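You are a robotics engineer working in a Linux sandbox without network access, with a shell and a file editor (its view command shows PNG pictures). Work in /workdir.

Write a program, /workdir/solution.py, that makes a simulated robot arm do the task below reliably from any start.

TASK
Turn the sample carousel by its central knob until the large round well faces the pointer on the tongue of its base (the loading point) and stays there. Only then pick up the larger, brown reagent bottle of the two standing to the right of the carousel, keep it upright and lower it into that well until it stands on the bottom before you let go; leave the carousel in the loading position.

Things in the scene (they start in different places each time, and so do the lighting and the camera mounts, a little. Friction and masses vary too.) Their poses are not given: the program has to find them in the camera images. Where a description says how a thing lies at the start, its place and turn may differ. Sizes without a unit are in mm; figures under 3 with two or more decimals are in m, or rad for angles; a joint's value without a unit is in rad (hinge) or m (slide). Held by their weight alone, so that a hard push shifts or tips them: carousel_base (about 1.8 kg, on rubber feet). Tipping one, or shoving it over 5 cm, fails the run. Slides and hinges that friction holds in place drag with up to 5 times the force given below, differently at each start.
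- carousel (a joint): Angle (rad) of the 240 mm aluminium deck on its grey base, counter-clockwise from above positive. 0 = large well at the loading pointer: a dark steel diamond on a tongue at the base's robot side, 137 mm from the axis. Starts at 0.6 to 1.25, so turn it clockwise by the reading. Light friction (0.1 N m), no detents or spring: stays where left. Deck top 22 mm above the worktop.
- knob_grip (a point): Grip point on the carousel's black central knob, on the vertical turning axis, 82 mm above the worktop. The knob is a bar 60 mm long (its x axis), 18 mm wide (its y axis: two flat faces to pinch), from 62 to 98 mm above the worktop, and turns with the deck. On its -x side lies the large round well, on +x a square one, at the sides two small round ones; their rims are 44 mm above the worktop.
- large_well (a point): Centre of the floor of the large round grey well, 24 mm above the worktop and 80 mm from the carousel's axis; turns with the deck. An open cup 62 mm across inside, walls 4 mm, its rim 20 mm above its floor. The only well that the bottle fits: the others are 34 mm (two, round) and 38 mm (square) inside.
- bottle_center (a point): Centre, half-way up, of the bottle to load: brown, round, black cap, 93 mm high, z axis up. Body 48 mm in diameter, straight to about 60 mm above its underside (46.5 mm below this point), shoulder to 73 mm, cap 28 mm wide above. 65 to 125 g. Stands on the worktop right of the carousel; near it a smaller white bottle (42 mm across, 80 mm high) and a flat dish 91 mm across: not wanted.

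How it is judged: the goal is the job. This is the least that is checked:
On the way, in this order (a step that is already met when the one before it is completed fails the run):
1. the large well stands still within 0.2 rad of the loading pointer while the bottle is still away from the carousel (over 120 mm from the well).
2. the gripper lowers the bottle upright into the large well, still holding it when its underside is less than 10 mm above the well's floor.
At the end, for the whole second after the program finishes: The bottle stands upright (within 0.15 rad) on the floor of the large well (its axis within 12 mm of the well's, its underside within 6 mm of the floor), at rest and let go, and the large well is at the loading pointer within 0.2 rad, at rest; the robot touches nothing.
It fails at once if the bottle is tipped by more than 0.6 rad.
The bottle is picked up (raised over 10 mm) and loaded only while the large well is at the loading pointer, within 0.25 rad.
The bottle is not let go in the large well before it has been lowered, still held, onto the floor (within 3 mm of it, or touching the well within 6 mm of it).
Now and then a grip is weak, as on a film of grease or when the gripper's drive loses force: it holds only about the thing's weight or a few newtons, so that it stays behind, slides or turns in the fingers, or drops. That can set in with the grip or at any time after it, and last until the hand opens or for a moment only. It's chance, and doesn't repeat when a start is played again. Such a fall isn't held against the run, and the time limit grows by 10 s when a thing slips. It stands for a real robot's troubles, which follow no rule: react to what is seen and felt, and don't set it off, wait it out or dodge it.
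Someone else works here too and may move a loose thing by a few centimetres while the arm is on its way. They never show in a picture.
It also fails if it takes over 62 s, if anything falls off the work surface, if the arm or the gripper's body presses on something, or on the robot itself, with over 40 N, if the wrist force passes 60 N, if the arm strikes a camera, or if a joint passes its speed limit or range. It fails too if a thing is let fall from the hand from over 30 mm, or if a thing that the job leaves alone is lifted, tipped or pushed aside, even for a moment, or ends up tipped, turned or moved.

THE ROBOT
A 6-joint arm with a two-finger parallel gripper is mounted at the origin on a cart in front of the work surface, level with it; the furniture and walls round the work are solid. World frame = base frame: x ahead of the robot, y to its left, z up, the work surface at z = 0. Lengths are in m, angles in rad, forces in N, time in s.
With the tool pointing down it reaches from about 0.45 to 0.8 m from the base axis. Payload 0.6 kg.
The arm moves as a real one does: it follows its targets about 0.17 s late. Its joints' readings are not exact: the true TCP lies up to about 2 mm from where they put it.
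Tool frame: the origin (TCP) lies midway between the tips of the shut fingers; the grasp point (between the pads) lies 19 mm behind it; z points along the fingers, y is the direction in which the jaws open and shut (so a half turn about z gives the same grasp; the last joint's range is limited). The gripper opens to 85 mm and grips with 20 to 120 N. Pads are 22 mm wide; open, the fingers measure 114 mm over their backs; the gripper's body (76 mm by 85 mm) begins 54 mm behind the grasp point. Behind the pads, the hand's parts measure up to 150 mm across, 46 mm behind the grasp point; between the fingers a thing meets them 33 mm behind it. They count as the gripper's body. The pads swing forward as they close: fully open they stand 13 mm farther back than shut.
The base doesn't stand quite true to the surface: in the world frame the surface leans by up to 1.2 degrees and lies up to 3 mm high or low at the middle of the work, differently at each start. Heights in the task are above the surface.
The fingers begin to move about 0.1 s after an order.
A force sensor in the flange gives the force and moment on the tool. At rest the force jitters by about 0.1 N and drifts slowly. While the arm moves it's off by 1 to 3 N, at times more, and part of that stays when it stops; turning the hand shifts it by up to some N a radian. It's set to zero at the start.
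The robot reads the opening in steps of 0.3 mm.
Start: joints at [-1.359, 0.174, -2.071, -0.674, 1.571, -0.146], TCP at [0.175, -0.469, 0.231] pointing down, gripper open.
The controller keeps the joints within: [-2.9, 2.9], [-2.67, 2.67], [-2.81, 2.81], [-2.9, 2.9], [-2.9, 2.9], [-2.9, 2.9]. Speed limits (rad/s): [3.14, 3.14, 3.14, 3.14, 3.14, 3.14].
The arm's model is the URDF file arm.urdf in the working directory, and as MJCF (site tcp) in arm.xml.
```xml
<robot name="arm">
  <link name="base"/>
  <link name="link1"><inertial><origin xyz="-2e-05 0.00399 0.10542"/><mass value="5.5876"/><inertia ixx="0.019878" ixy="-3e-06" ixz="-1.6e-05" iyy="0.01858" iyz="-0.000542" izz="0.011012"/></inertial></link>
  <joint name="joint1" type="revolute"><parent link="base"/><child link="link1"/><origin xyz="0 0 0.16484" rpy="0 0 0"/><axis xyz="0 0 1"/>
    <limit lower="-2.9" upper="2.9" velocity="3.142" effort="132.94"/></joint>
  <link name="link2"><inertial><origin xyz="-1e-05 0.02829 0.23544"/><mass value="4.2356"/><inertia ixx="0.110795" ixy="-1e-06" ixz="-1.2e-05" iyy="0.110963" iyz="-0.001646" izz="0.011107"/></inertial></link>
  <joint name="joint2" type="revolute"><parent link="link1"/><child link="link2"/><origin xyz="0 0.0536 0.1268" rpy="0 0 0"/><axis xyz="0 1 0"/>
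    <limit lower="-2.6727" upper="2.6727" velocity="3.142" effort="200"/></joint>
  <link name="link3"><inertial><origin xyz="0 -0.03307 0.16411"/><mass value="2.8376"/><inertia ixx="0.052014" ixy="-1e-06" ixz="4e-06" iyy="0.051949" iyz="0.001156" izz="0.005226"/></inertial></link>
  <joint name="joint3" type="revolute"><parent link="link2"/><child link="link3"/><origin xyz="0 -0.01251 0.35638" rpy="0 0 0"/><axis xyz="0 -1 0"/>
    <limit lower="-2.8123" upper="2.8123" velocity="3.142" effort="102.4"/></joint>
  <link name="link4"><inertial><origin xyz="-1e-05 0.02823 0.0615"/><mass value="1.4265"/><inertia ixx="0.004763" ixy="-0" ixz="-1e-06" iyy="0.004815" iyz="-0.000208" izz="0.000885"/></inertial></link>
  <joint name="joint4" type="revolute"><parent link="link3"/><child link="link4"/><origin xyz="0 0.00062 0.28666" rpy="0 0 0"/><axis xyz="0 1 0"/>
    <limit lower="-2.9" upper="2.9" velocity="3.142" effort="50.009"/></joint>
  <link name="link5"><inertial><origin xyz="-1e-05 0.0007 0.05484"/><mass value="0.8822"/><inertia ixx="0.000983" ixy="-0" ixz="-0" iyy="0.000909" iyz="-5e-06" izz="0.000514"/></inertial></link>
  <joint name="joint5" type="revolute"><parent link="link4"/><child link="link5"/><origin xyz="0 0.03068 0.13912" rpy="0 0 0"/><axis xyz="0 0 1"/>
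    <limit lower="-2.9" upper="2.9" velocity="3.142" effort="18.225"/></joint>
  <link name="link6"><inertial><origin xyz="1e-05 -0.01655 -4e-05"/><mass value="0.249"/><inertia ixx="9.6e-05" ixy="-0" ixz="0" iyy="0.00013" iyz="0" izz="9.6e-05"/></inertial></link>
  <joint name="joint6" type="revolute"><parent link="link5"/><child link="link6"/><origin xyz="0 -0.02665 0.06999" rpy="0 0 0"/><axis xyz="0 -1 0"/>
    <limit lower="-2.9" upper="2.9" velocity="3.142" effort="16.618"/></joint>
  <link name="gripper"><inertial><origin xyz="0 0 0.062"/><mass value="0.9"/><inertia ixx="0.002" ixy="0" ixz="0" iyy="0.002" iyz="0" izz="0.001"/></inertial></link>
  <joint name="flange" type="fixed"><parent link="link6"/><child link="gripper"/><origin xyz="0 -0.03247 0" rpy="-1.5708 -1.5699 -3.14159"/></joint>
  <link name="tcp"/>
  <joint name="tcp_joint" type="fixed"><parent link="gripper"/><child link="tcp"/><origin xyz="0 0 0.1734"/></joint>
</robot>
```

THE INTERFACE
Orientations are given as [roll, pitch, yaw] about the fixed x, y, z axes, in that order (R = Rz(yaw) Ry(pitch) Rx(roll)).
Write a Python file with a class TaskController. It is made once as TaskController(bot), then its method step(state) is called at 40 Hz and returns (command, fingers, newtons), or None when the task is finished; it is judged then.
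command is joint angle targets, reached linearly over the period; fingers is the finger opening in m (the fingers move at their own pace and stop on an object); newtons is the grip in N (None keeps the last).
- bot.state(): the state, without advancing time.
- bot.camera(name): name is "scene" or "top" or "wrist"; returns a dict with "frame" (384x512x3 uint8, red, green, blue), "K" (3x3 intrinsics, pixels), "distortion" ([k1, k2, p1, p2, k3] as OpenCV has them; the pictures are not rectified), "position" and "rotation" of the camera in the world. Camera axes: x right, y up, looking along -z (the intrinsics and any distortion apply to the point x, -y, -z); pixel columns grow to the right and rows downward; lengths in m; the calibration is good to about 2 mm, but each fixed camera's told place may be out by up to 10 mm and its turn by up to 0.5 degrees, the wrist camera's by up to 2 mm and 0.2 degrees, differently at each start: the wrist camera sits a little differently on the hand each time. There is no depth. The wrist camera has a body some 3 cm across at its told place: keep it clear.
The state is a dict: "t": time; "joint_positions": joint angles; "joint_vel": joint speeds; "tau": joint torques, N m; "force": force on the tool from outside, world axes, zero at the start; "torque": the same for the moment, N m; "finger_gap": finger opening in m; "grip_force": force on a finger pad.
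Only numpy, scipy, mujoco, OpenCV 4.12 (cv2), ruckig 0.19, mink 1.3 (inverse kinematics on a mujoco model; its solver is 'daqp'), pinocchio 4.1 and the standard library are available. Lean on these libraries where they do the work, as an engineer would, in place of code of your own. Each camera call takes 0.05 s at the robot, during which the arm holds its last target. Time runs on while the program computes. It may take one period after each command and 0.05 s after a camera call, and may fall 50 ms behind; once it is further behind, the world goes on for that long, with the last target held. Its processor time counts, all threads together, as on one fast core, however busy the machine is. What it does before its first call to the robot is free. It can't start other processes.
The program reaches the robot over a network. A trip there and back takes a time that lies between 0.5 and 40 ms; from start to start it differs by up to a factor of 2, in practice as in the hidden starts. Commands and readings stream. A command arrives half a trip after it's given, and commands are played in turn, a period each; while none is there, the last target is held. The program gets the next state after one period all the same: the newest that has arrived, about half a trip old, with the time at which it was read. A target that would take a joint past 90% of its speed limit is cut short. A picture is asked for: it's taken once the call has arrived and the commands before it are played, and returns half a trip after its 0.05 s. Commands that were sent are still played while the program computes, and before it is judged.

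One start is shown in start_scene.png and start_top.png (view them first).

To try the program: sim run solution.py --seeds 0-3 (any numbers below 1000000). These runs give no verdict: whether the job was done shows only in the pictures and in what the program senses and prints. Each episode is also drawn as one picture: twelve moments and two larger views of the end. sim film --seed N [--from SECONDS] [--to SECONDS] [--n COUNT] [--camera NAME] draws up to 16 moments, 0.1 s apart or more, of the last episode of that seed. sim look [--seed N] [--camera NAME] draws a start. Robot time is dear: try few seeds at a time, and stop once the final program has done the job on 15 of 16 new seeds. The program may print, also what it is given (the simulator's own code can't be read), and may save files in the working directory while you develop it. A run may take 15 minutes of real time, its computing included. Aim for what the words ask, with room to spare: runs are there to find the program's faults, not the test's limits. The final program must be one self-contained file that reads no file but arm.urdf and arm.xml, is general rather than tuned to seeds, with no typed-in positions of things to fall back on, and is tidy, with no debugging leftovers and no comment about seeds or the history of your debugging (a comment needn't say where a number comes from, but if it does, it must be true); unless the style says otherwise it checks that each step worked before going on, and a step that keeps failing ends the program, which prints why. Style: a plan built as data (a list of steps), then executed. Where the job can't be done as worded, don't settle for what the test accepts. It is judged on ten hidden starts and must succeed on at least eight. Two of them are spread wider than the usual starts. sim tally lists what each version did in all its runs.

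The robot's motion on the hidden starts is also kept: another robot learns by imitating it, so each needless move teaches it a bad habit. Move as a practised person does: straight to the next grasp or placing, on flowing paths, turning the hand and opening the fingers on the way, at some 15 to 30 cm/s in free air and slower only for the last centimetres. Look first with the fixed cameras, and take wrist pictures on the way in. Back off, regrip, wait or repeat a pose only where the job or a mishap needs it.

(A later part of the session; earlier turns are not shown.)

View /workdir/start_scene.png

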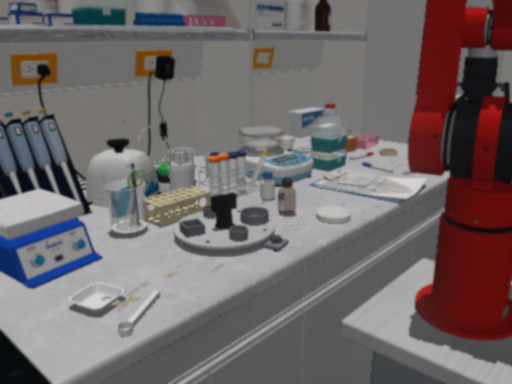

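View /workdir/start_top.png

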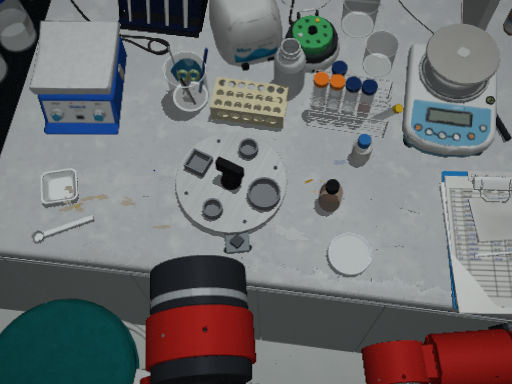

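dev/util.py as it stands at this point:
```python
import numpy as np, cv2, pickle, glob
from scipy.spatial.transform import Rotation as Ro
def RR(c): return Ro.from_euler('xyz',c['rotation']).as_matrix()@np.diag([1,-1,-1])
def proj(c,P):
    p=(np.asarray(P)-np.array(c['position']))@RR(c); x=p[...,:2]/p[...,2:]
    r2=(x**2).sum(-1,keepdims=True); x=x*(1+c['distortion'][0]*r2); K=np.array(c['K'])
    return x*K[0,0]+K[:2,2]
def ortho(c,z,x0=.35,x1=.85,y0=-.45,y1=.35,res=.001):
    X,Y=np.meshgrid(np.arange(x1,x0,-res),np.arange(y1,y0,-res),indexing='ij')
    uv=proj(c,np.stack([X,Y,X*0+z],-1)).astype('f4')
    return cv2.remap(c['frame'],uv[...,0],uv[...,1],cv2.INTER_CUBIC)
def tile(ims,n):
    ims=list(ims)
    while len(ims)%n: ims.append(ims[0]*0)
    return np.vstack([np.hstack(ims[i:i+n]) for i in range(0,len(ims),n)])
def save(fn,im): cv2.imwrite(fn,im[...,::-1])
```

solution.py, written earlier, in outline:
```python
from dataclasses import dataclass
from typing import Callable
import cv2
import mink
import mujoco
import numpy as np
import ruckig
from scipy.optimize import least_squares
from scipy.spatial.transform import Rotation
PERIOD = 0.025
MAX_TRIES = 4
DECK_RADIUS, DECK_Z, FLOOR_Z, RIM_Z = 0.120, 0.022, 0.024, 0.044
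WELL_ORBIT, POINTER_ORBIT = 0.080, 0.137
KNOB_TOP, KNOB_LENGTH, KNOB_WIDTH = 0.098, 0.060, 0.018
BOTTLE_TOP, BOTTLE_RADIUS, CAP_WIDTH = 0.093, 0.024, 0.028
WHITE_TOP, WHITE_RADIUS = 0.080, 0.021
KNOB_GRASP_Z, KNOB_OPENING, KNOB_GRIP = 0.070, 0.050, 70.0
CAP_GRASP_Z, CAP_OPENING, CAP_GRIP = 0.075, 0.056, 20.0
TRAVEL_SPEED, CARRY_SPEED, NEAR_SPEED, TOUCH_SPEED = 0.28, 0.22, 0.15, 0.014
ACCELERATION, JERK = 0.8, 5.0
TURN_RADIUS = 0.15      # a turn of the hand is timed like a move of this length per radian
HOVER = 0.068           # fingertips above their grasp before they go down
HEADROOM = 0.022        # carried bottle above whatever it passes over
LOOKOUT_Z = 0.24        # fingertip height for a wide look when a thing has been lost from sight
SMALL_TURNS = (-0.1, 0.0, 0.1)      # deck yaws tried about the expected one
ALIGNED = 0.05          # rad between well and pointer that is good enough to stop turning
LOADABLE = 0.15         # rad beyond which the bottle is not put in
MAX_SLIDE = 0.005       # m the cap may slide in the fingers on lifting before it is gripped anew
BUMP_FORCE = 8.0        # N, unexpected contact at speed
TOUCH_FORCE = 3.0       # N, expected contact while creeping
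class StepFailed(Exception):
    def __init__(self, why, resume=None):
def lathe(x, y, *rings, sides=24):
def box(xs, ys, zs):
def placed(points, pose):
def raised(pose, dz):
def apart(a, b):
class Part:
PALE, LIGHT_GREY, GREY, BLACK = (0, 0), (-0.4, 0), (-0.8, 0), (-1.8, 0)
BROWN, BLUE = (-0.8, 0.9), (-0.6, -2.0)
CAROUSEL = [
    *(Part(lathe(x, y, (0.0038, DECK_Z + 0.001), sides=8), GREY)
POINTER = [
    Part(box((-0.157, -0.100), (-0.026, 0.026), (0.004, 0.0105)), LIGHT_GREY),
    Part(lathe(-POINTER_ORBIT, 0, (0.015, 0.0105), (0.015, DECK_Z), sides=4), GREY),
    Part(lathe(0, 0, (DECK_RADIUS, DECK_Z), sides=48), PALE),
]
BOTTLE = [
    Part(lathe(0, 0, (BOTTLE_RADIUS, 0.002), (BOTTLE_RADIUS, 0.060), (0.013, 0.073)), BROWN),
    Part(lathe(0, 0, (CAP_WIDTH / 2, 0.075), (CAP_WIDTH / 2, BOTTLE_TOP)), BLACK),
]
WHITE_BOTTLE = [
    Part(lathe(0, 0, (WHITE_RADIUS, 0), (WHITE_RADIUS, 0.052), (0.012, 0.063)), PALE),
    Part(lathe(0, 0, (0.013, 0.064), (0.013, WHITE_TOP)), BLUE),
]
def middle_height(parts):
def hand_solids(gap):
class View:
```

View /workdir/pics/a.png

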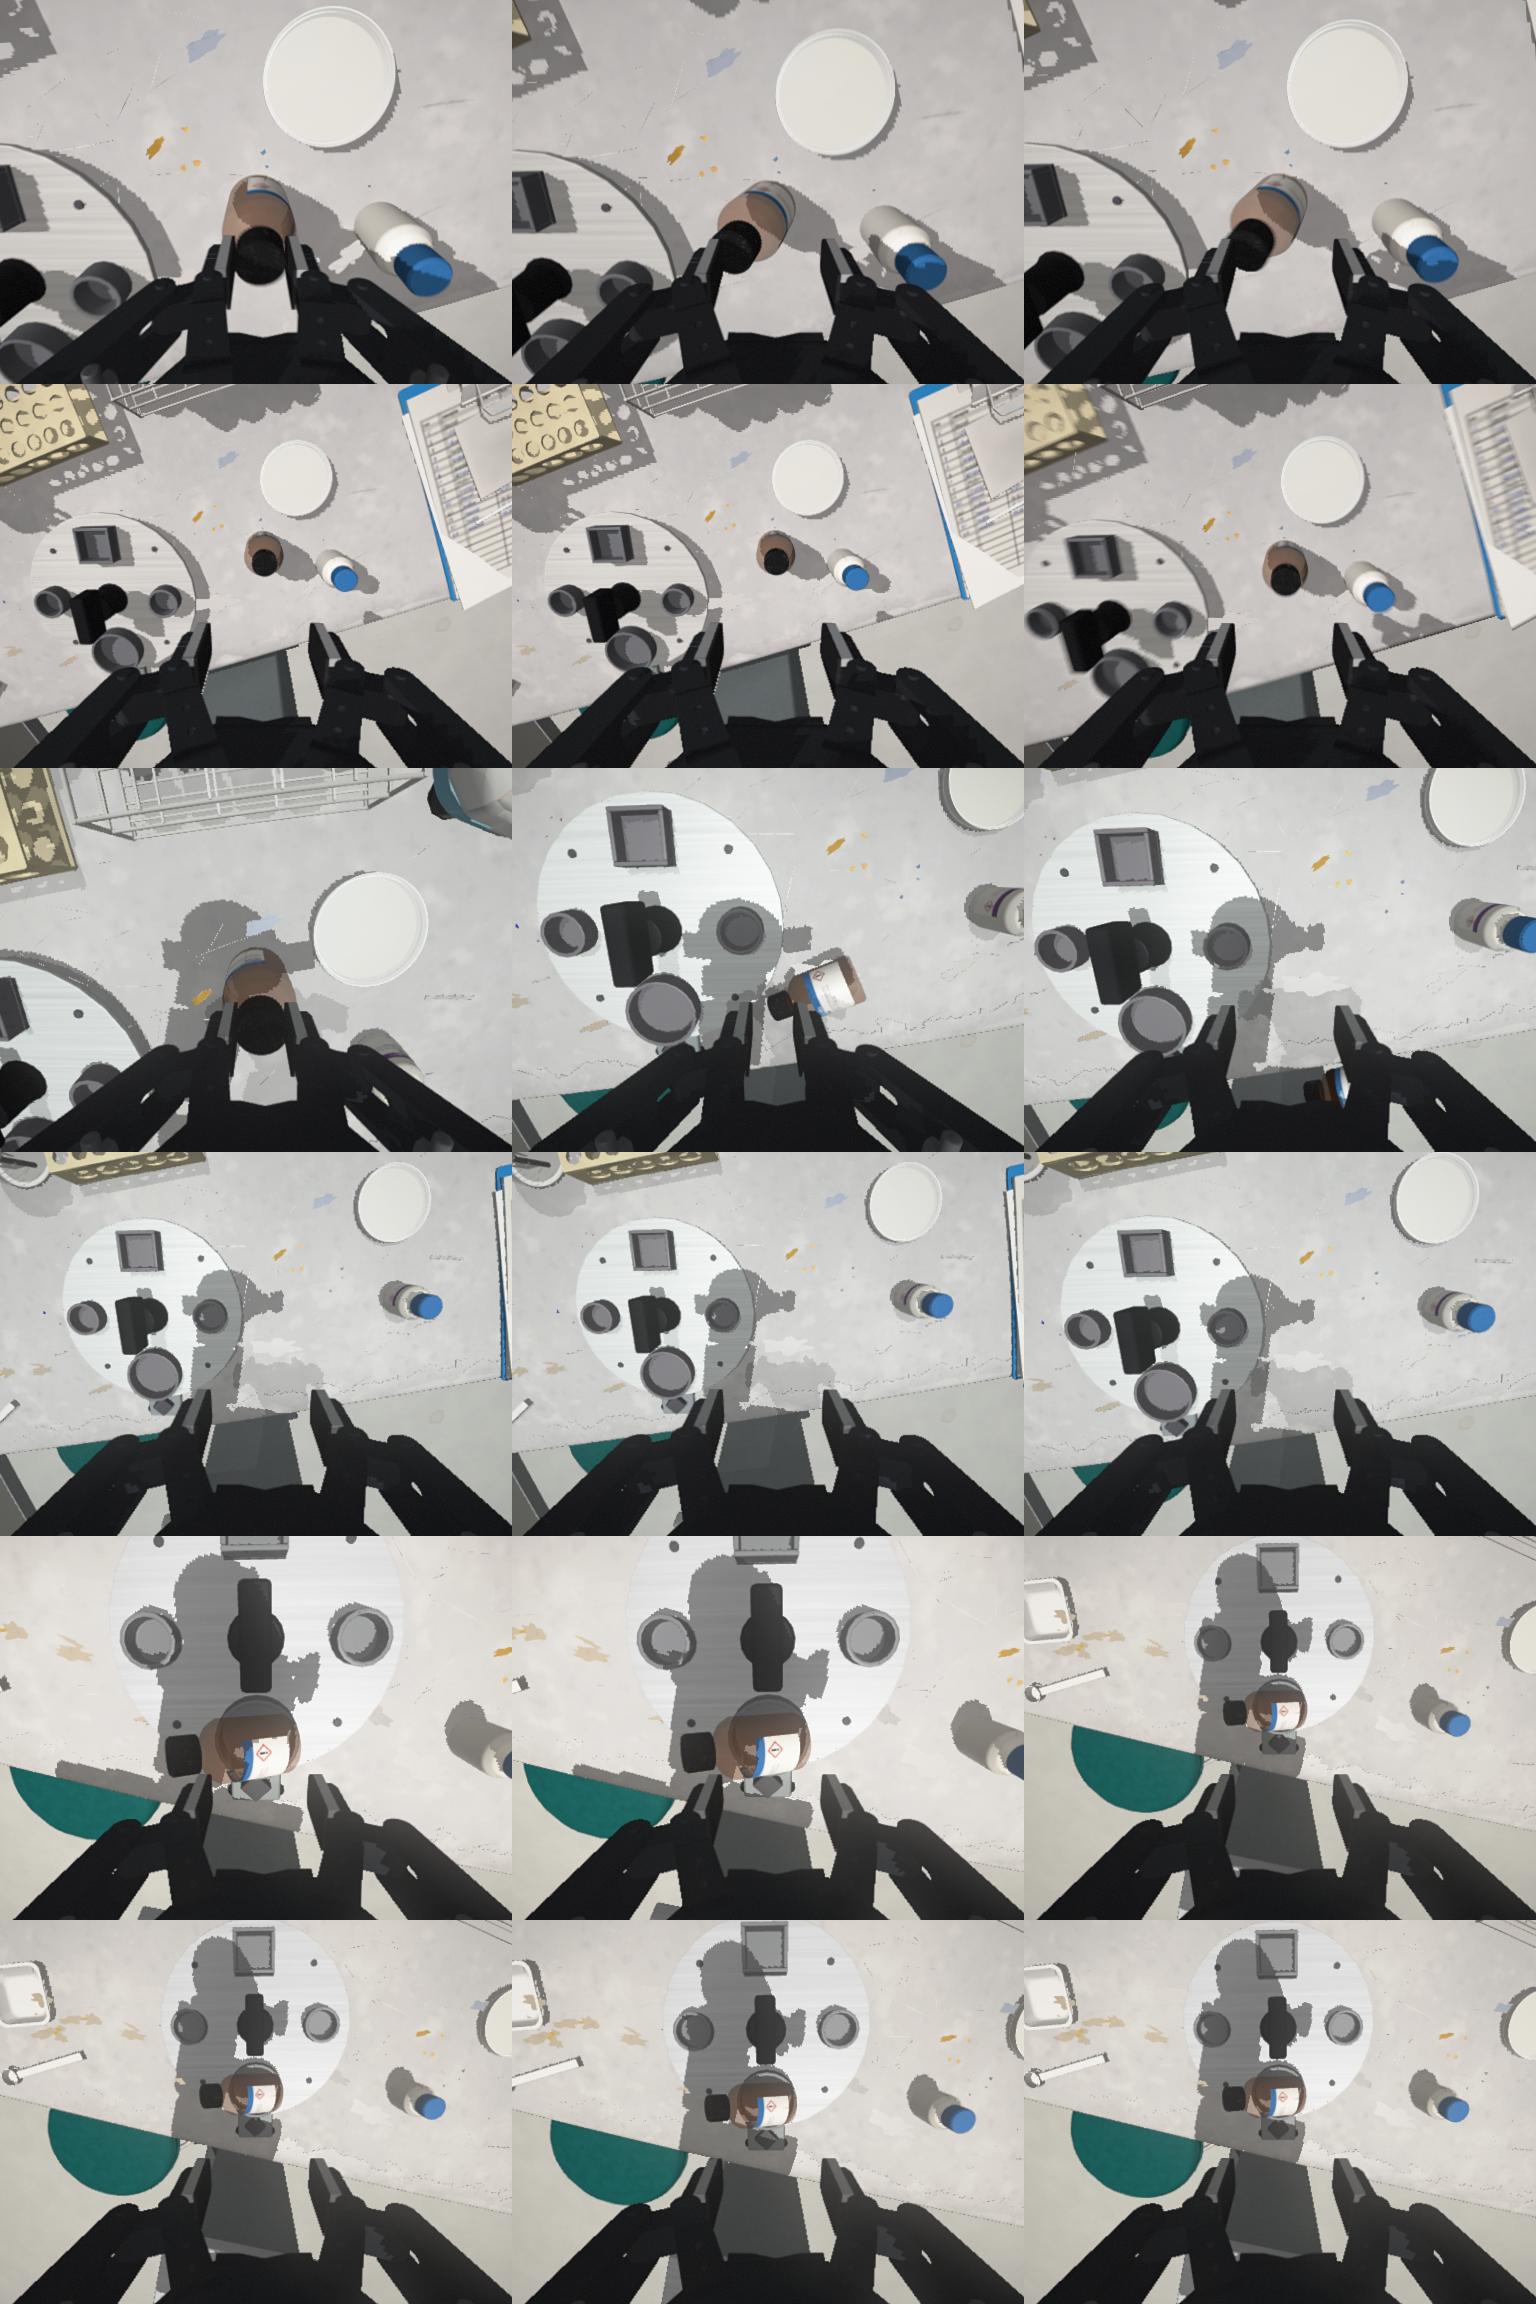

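```bash
cd /workdir; sim film --seed 14 --from 12.4 --to 13.2 --n 8 --camera wrist; cd dev; cat > t5.py <<'E'
import sys; sys.path.insert(0,'..')
from util import *
import os; os.chdir('..')
from solution import *
np.set_printoptions(precision=1,suppress=True,linewidth=170)
arm=Arm()
def views(f):
    log,pics,notes=pickle.load(open(f,'rb'))
    P,R=arm.tool(log[0][0]['joint_positions']); w=View(pics[0]); 
    mount=(np.array([.0791,-.0011,-.1417]),Rotation.from_matrix([[-0.001, -0.951, -0.309], [1.0, -0.001, 0.0], [-0.001, -0.309, 0.951]]).as_matrix())
    out=[]
    for p in pics[2:]:
        v=View(p); r=v.axes@mount[1].T; pos=v.eye-r@mount[0]; v.hand=arm.as_pose(pos,r); v.gap=p['st']['finger_gap']; v.i=p['i']
        v.hide(s@r.T+pos for s in hand_solids(v.gap)); out.append(v)
    return log,pics,notes,out
if __name__=='__main__':
  ims=[]
  for f in sorted(glob.glob('data/run*')):
    log,pics,notes,V=views(f)
    h0=next(l[4] for l in log if l[4] is not None); i0=next(i for i,l in enumerate(log) if l[4] is not None)
    for v in V:
        if .025<v.gap<.029 and v.i>i0:
            sl=np.arange(-.02,.016,.0005); P=np.array([raised(v.hand+h0,d) for d in sl]); o=[]
            for parts in (BOTTLE,BOTTLE[1:],BOTTLE[:1]):
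                s=sweep(v,parts,P); k=s.argmax(); o+=['%5.1f (%4.1f/%4.1f)'%(sl[k]*1e3,s[k],s[np.abs(sl-sl[k])>.004].max())]
            print(f[-10:],*o)
            im=cv2.resize(v.frame,None,fx=2.5,fy=2.5); p,n,_=outline(v,BOTTLE,v.hand+h0)
            for u in v.project(placed(p,v.hand+h0)): cv2.circle(im,tuple(((u+.5)*2.5-.5).round().astype(int).tolist()),1,(0,255,0),-1)
            ims.append(im[400:760,490:790])
  save('pics/a.png',tile(ims,7))
E
python t5.py
```

View /workdir/pics/a.png

```text
picture: /workdir/pics/part_0_14.png
276106.pkl   1.0 ( 9.4/ 5.9)   0.0 ( 5.4/ 1.7)   8.5 ( 5.9/ 5.0)
278302.pkl   3.0 ( 8.5/ 8.0)   0.5 ( 4.0/ 1.6)   6.0 ( 7.1/ 5.6)
384412.pkl   1.0 ( 8.3/ 4.1)   0.0 ( 5.8/ 1.7)   8.0 ( 3.9/ 3.0)
386053.pkl  -0.5 ( 9.1/ 5.8)  -0.5 ( 3.8/ 2.0)  -0.5 ( 5.3/ 4.7)
392326.pkl   0.0 ( 5.4/ 2.3)   0.0 ( 4.1/ 1.2)   1.5 ( 1.4/ 1.3)
397442.pkl  -1.5 ( 6.3/ 4.4)  -2.5 ( 3.9/ 2.0)   0.5 ( 3.0/ 2.6)
415355.pkl   2.0 ( 9.1/ 7.5)   1.5 ( 3.6/ 1.7)   4.5 ( 6.7/ 5.8)
418315.pkl   2.0 ( 7.7/ 7.3)   1.5 ( 3.7/ 1.3)  10.0 ( 6.5/ 5.5)
422731.pkl   0.5 ( 9.0/ 6.5)   0.5 ( 5.4/ 2.9)   1.5 ( 4.3/ 3.5)
439439.pkl   1.0 (11.8/ 6.5)   1.0 ( 5.8/ 0.5)   4.0 ( 6.8/ 5.9)
643207.pkl  -0.5 (10.2/ 6.2)  -1.5 ( 5.8/ 2.5)   4.5 ( 5.8/ 5.6)
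643207.pkl  -0.5 ( 8.9/ 5.4)  -1.5 ( 5.8/ 3.0)   8.0 ( 4.7/ 4.5)
645234.pkl   0.0 (12.6/ 7.4)   0.0 ( 5.2/ 0.9)   0.0 ( 7.5/ 6.7)
645234.pkl -10.5 (11.8/ 7.5) -10.5 ( 5.2/ 1.6) -11.0 ( 6.7/ 6.5)
654272.pkl   6.5 ( 5.9/ 5.5)   0.0 ( 3.0/ 1.0)   7.5 ( 5.2/ 3.9)
670111.pkl  -4.0 ( 7.5/ 5.2)  -4.0 ( 4.7/ 2.2)  14.5 ( 4.1/ 3.5)
670111.pkl  -0.5 ( 5.1/ 1.7)  -0.5 ( 4.3/ 1.4)   5.0 ( 1.2/ 0.8)
670111.pkl  -0.5 ( 4.3/ 1.5)  -0.5 ( 3.9/ 1.3)  14.0 ( 0.7/ 0.4)
680273.pkl  -0.5 ( 8.6/ 5.3)  -1.0 ( 4.4/ 0.8)   2.0 ( 5.0/ 4.0)
680273.pkl   0.0 ( 6.7/ 3.8)  -0.5 ( 3.2/ 1.1)   0.5 ( 3.8/ 2.9)
680615.pkl   0.0 ( 8.5/ 4.6)   0.0 ( 5.7/ 0.9)   4.0 ( 3.7/ 3.4)
680615.pkl  -0.5 ( 6.9/ 3.4)  -0.5 ( 5.4/ 1.1)  12.0 ( 2.7/ 2.7)
684925.pkl   0.5 (12.2/ 7.4)   0.5 ( 5.4/ 0.8)   1.5 ( 7.0/ 6.2)
684925.pkl   0.5 ( 8.5/ 4.2)   0.5 ( 5.1/ 0.6)  -1.5 ( 3.7/ 3.2)
```

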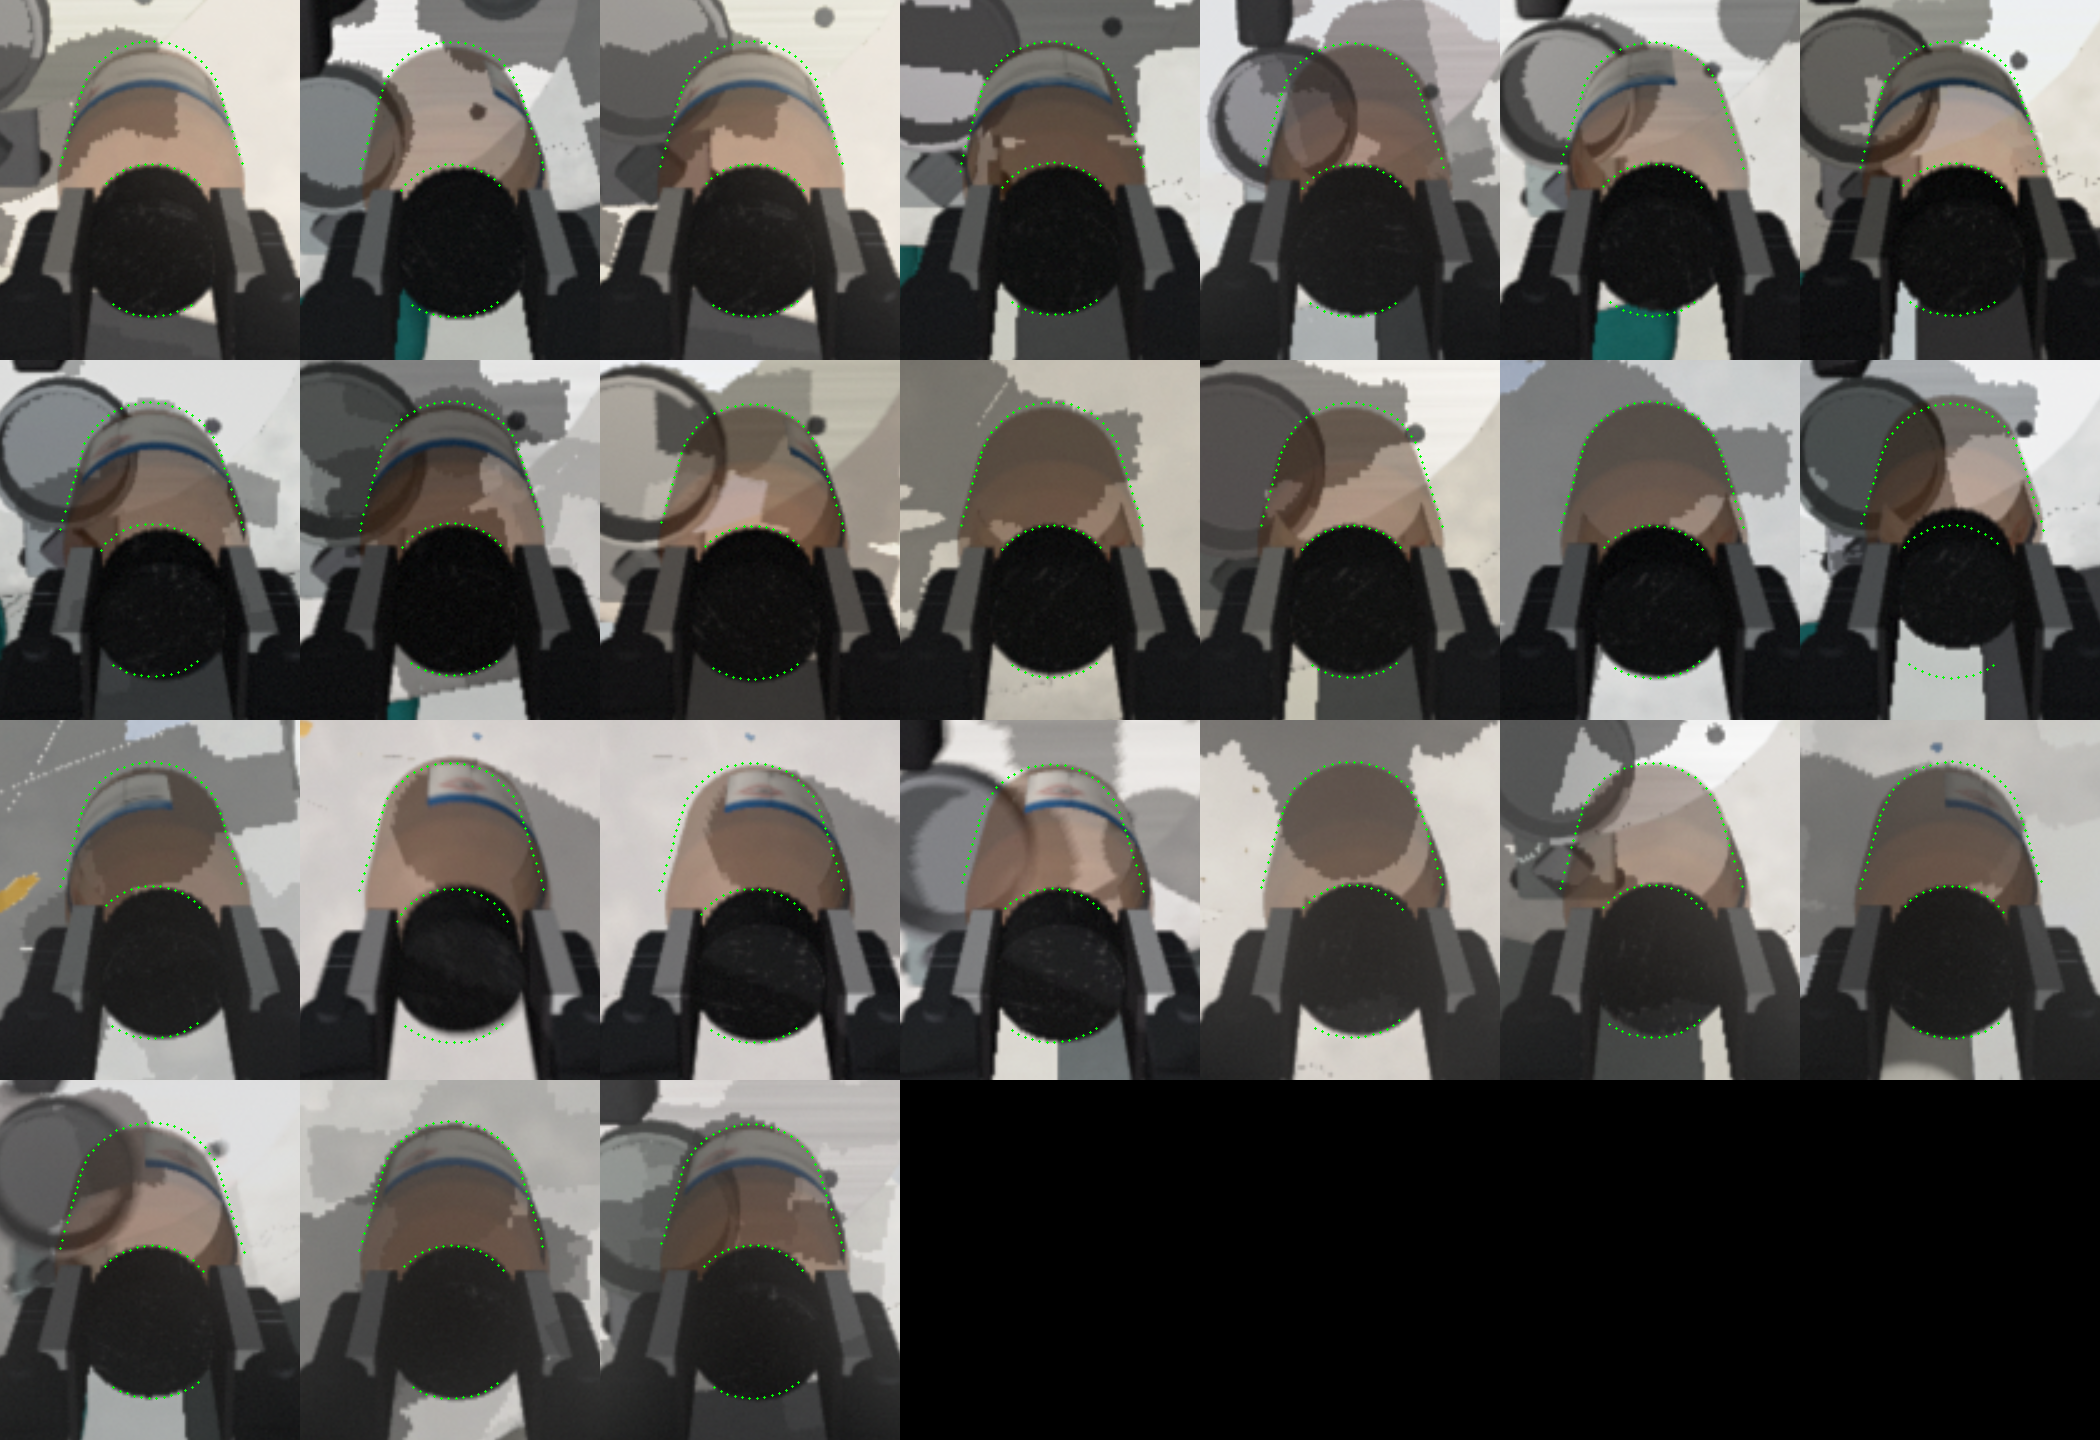

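View /workdir/pics/part_0_14.png

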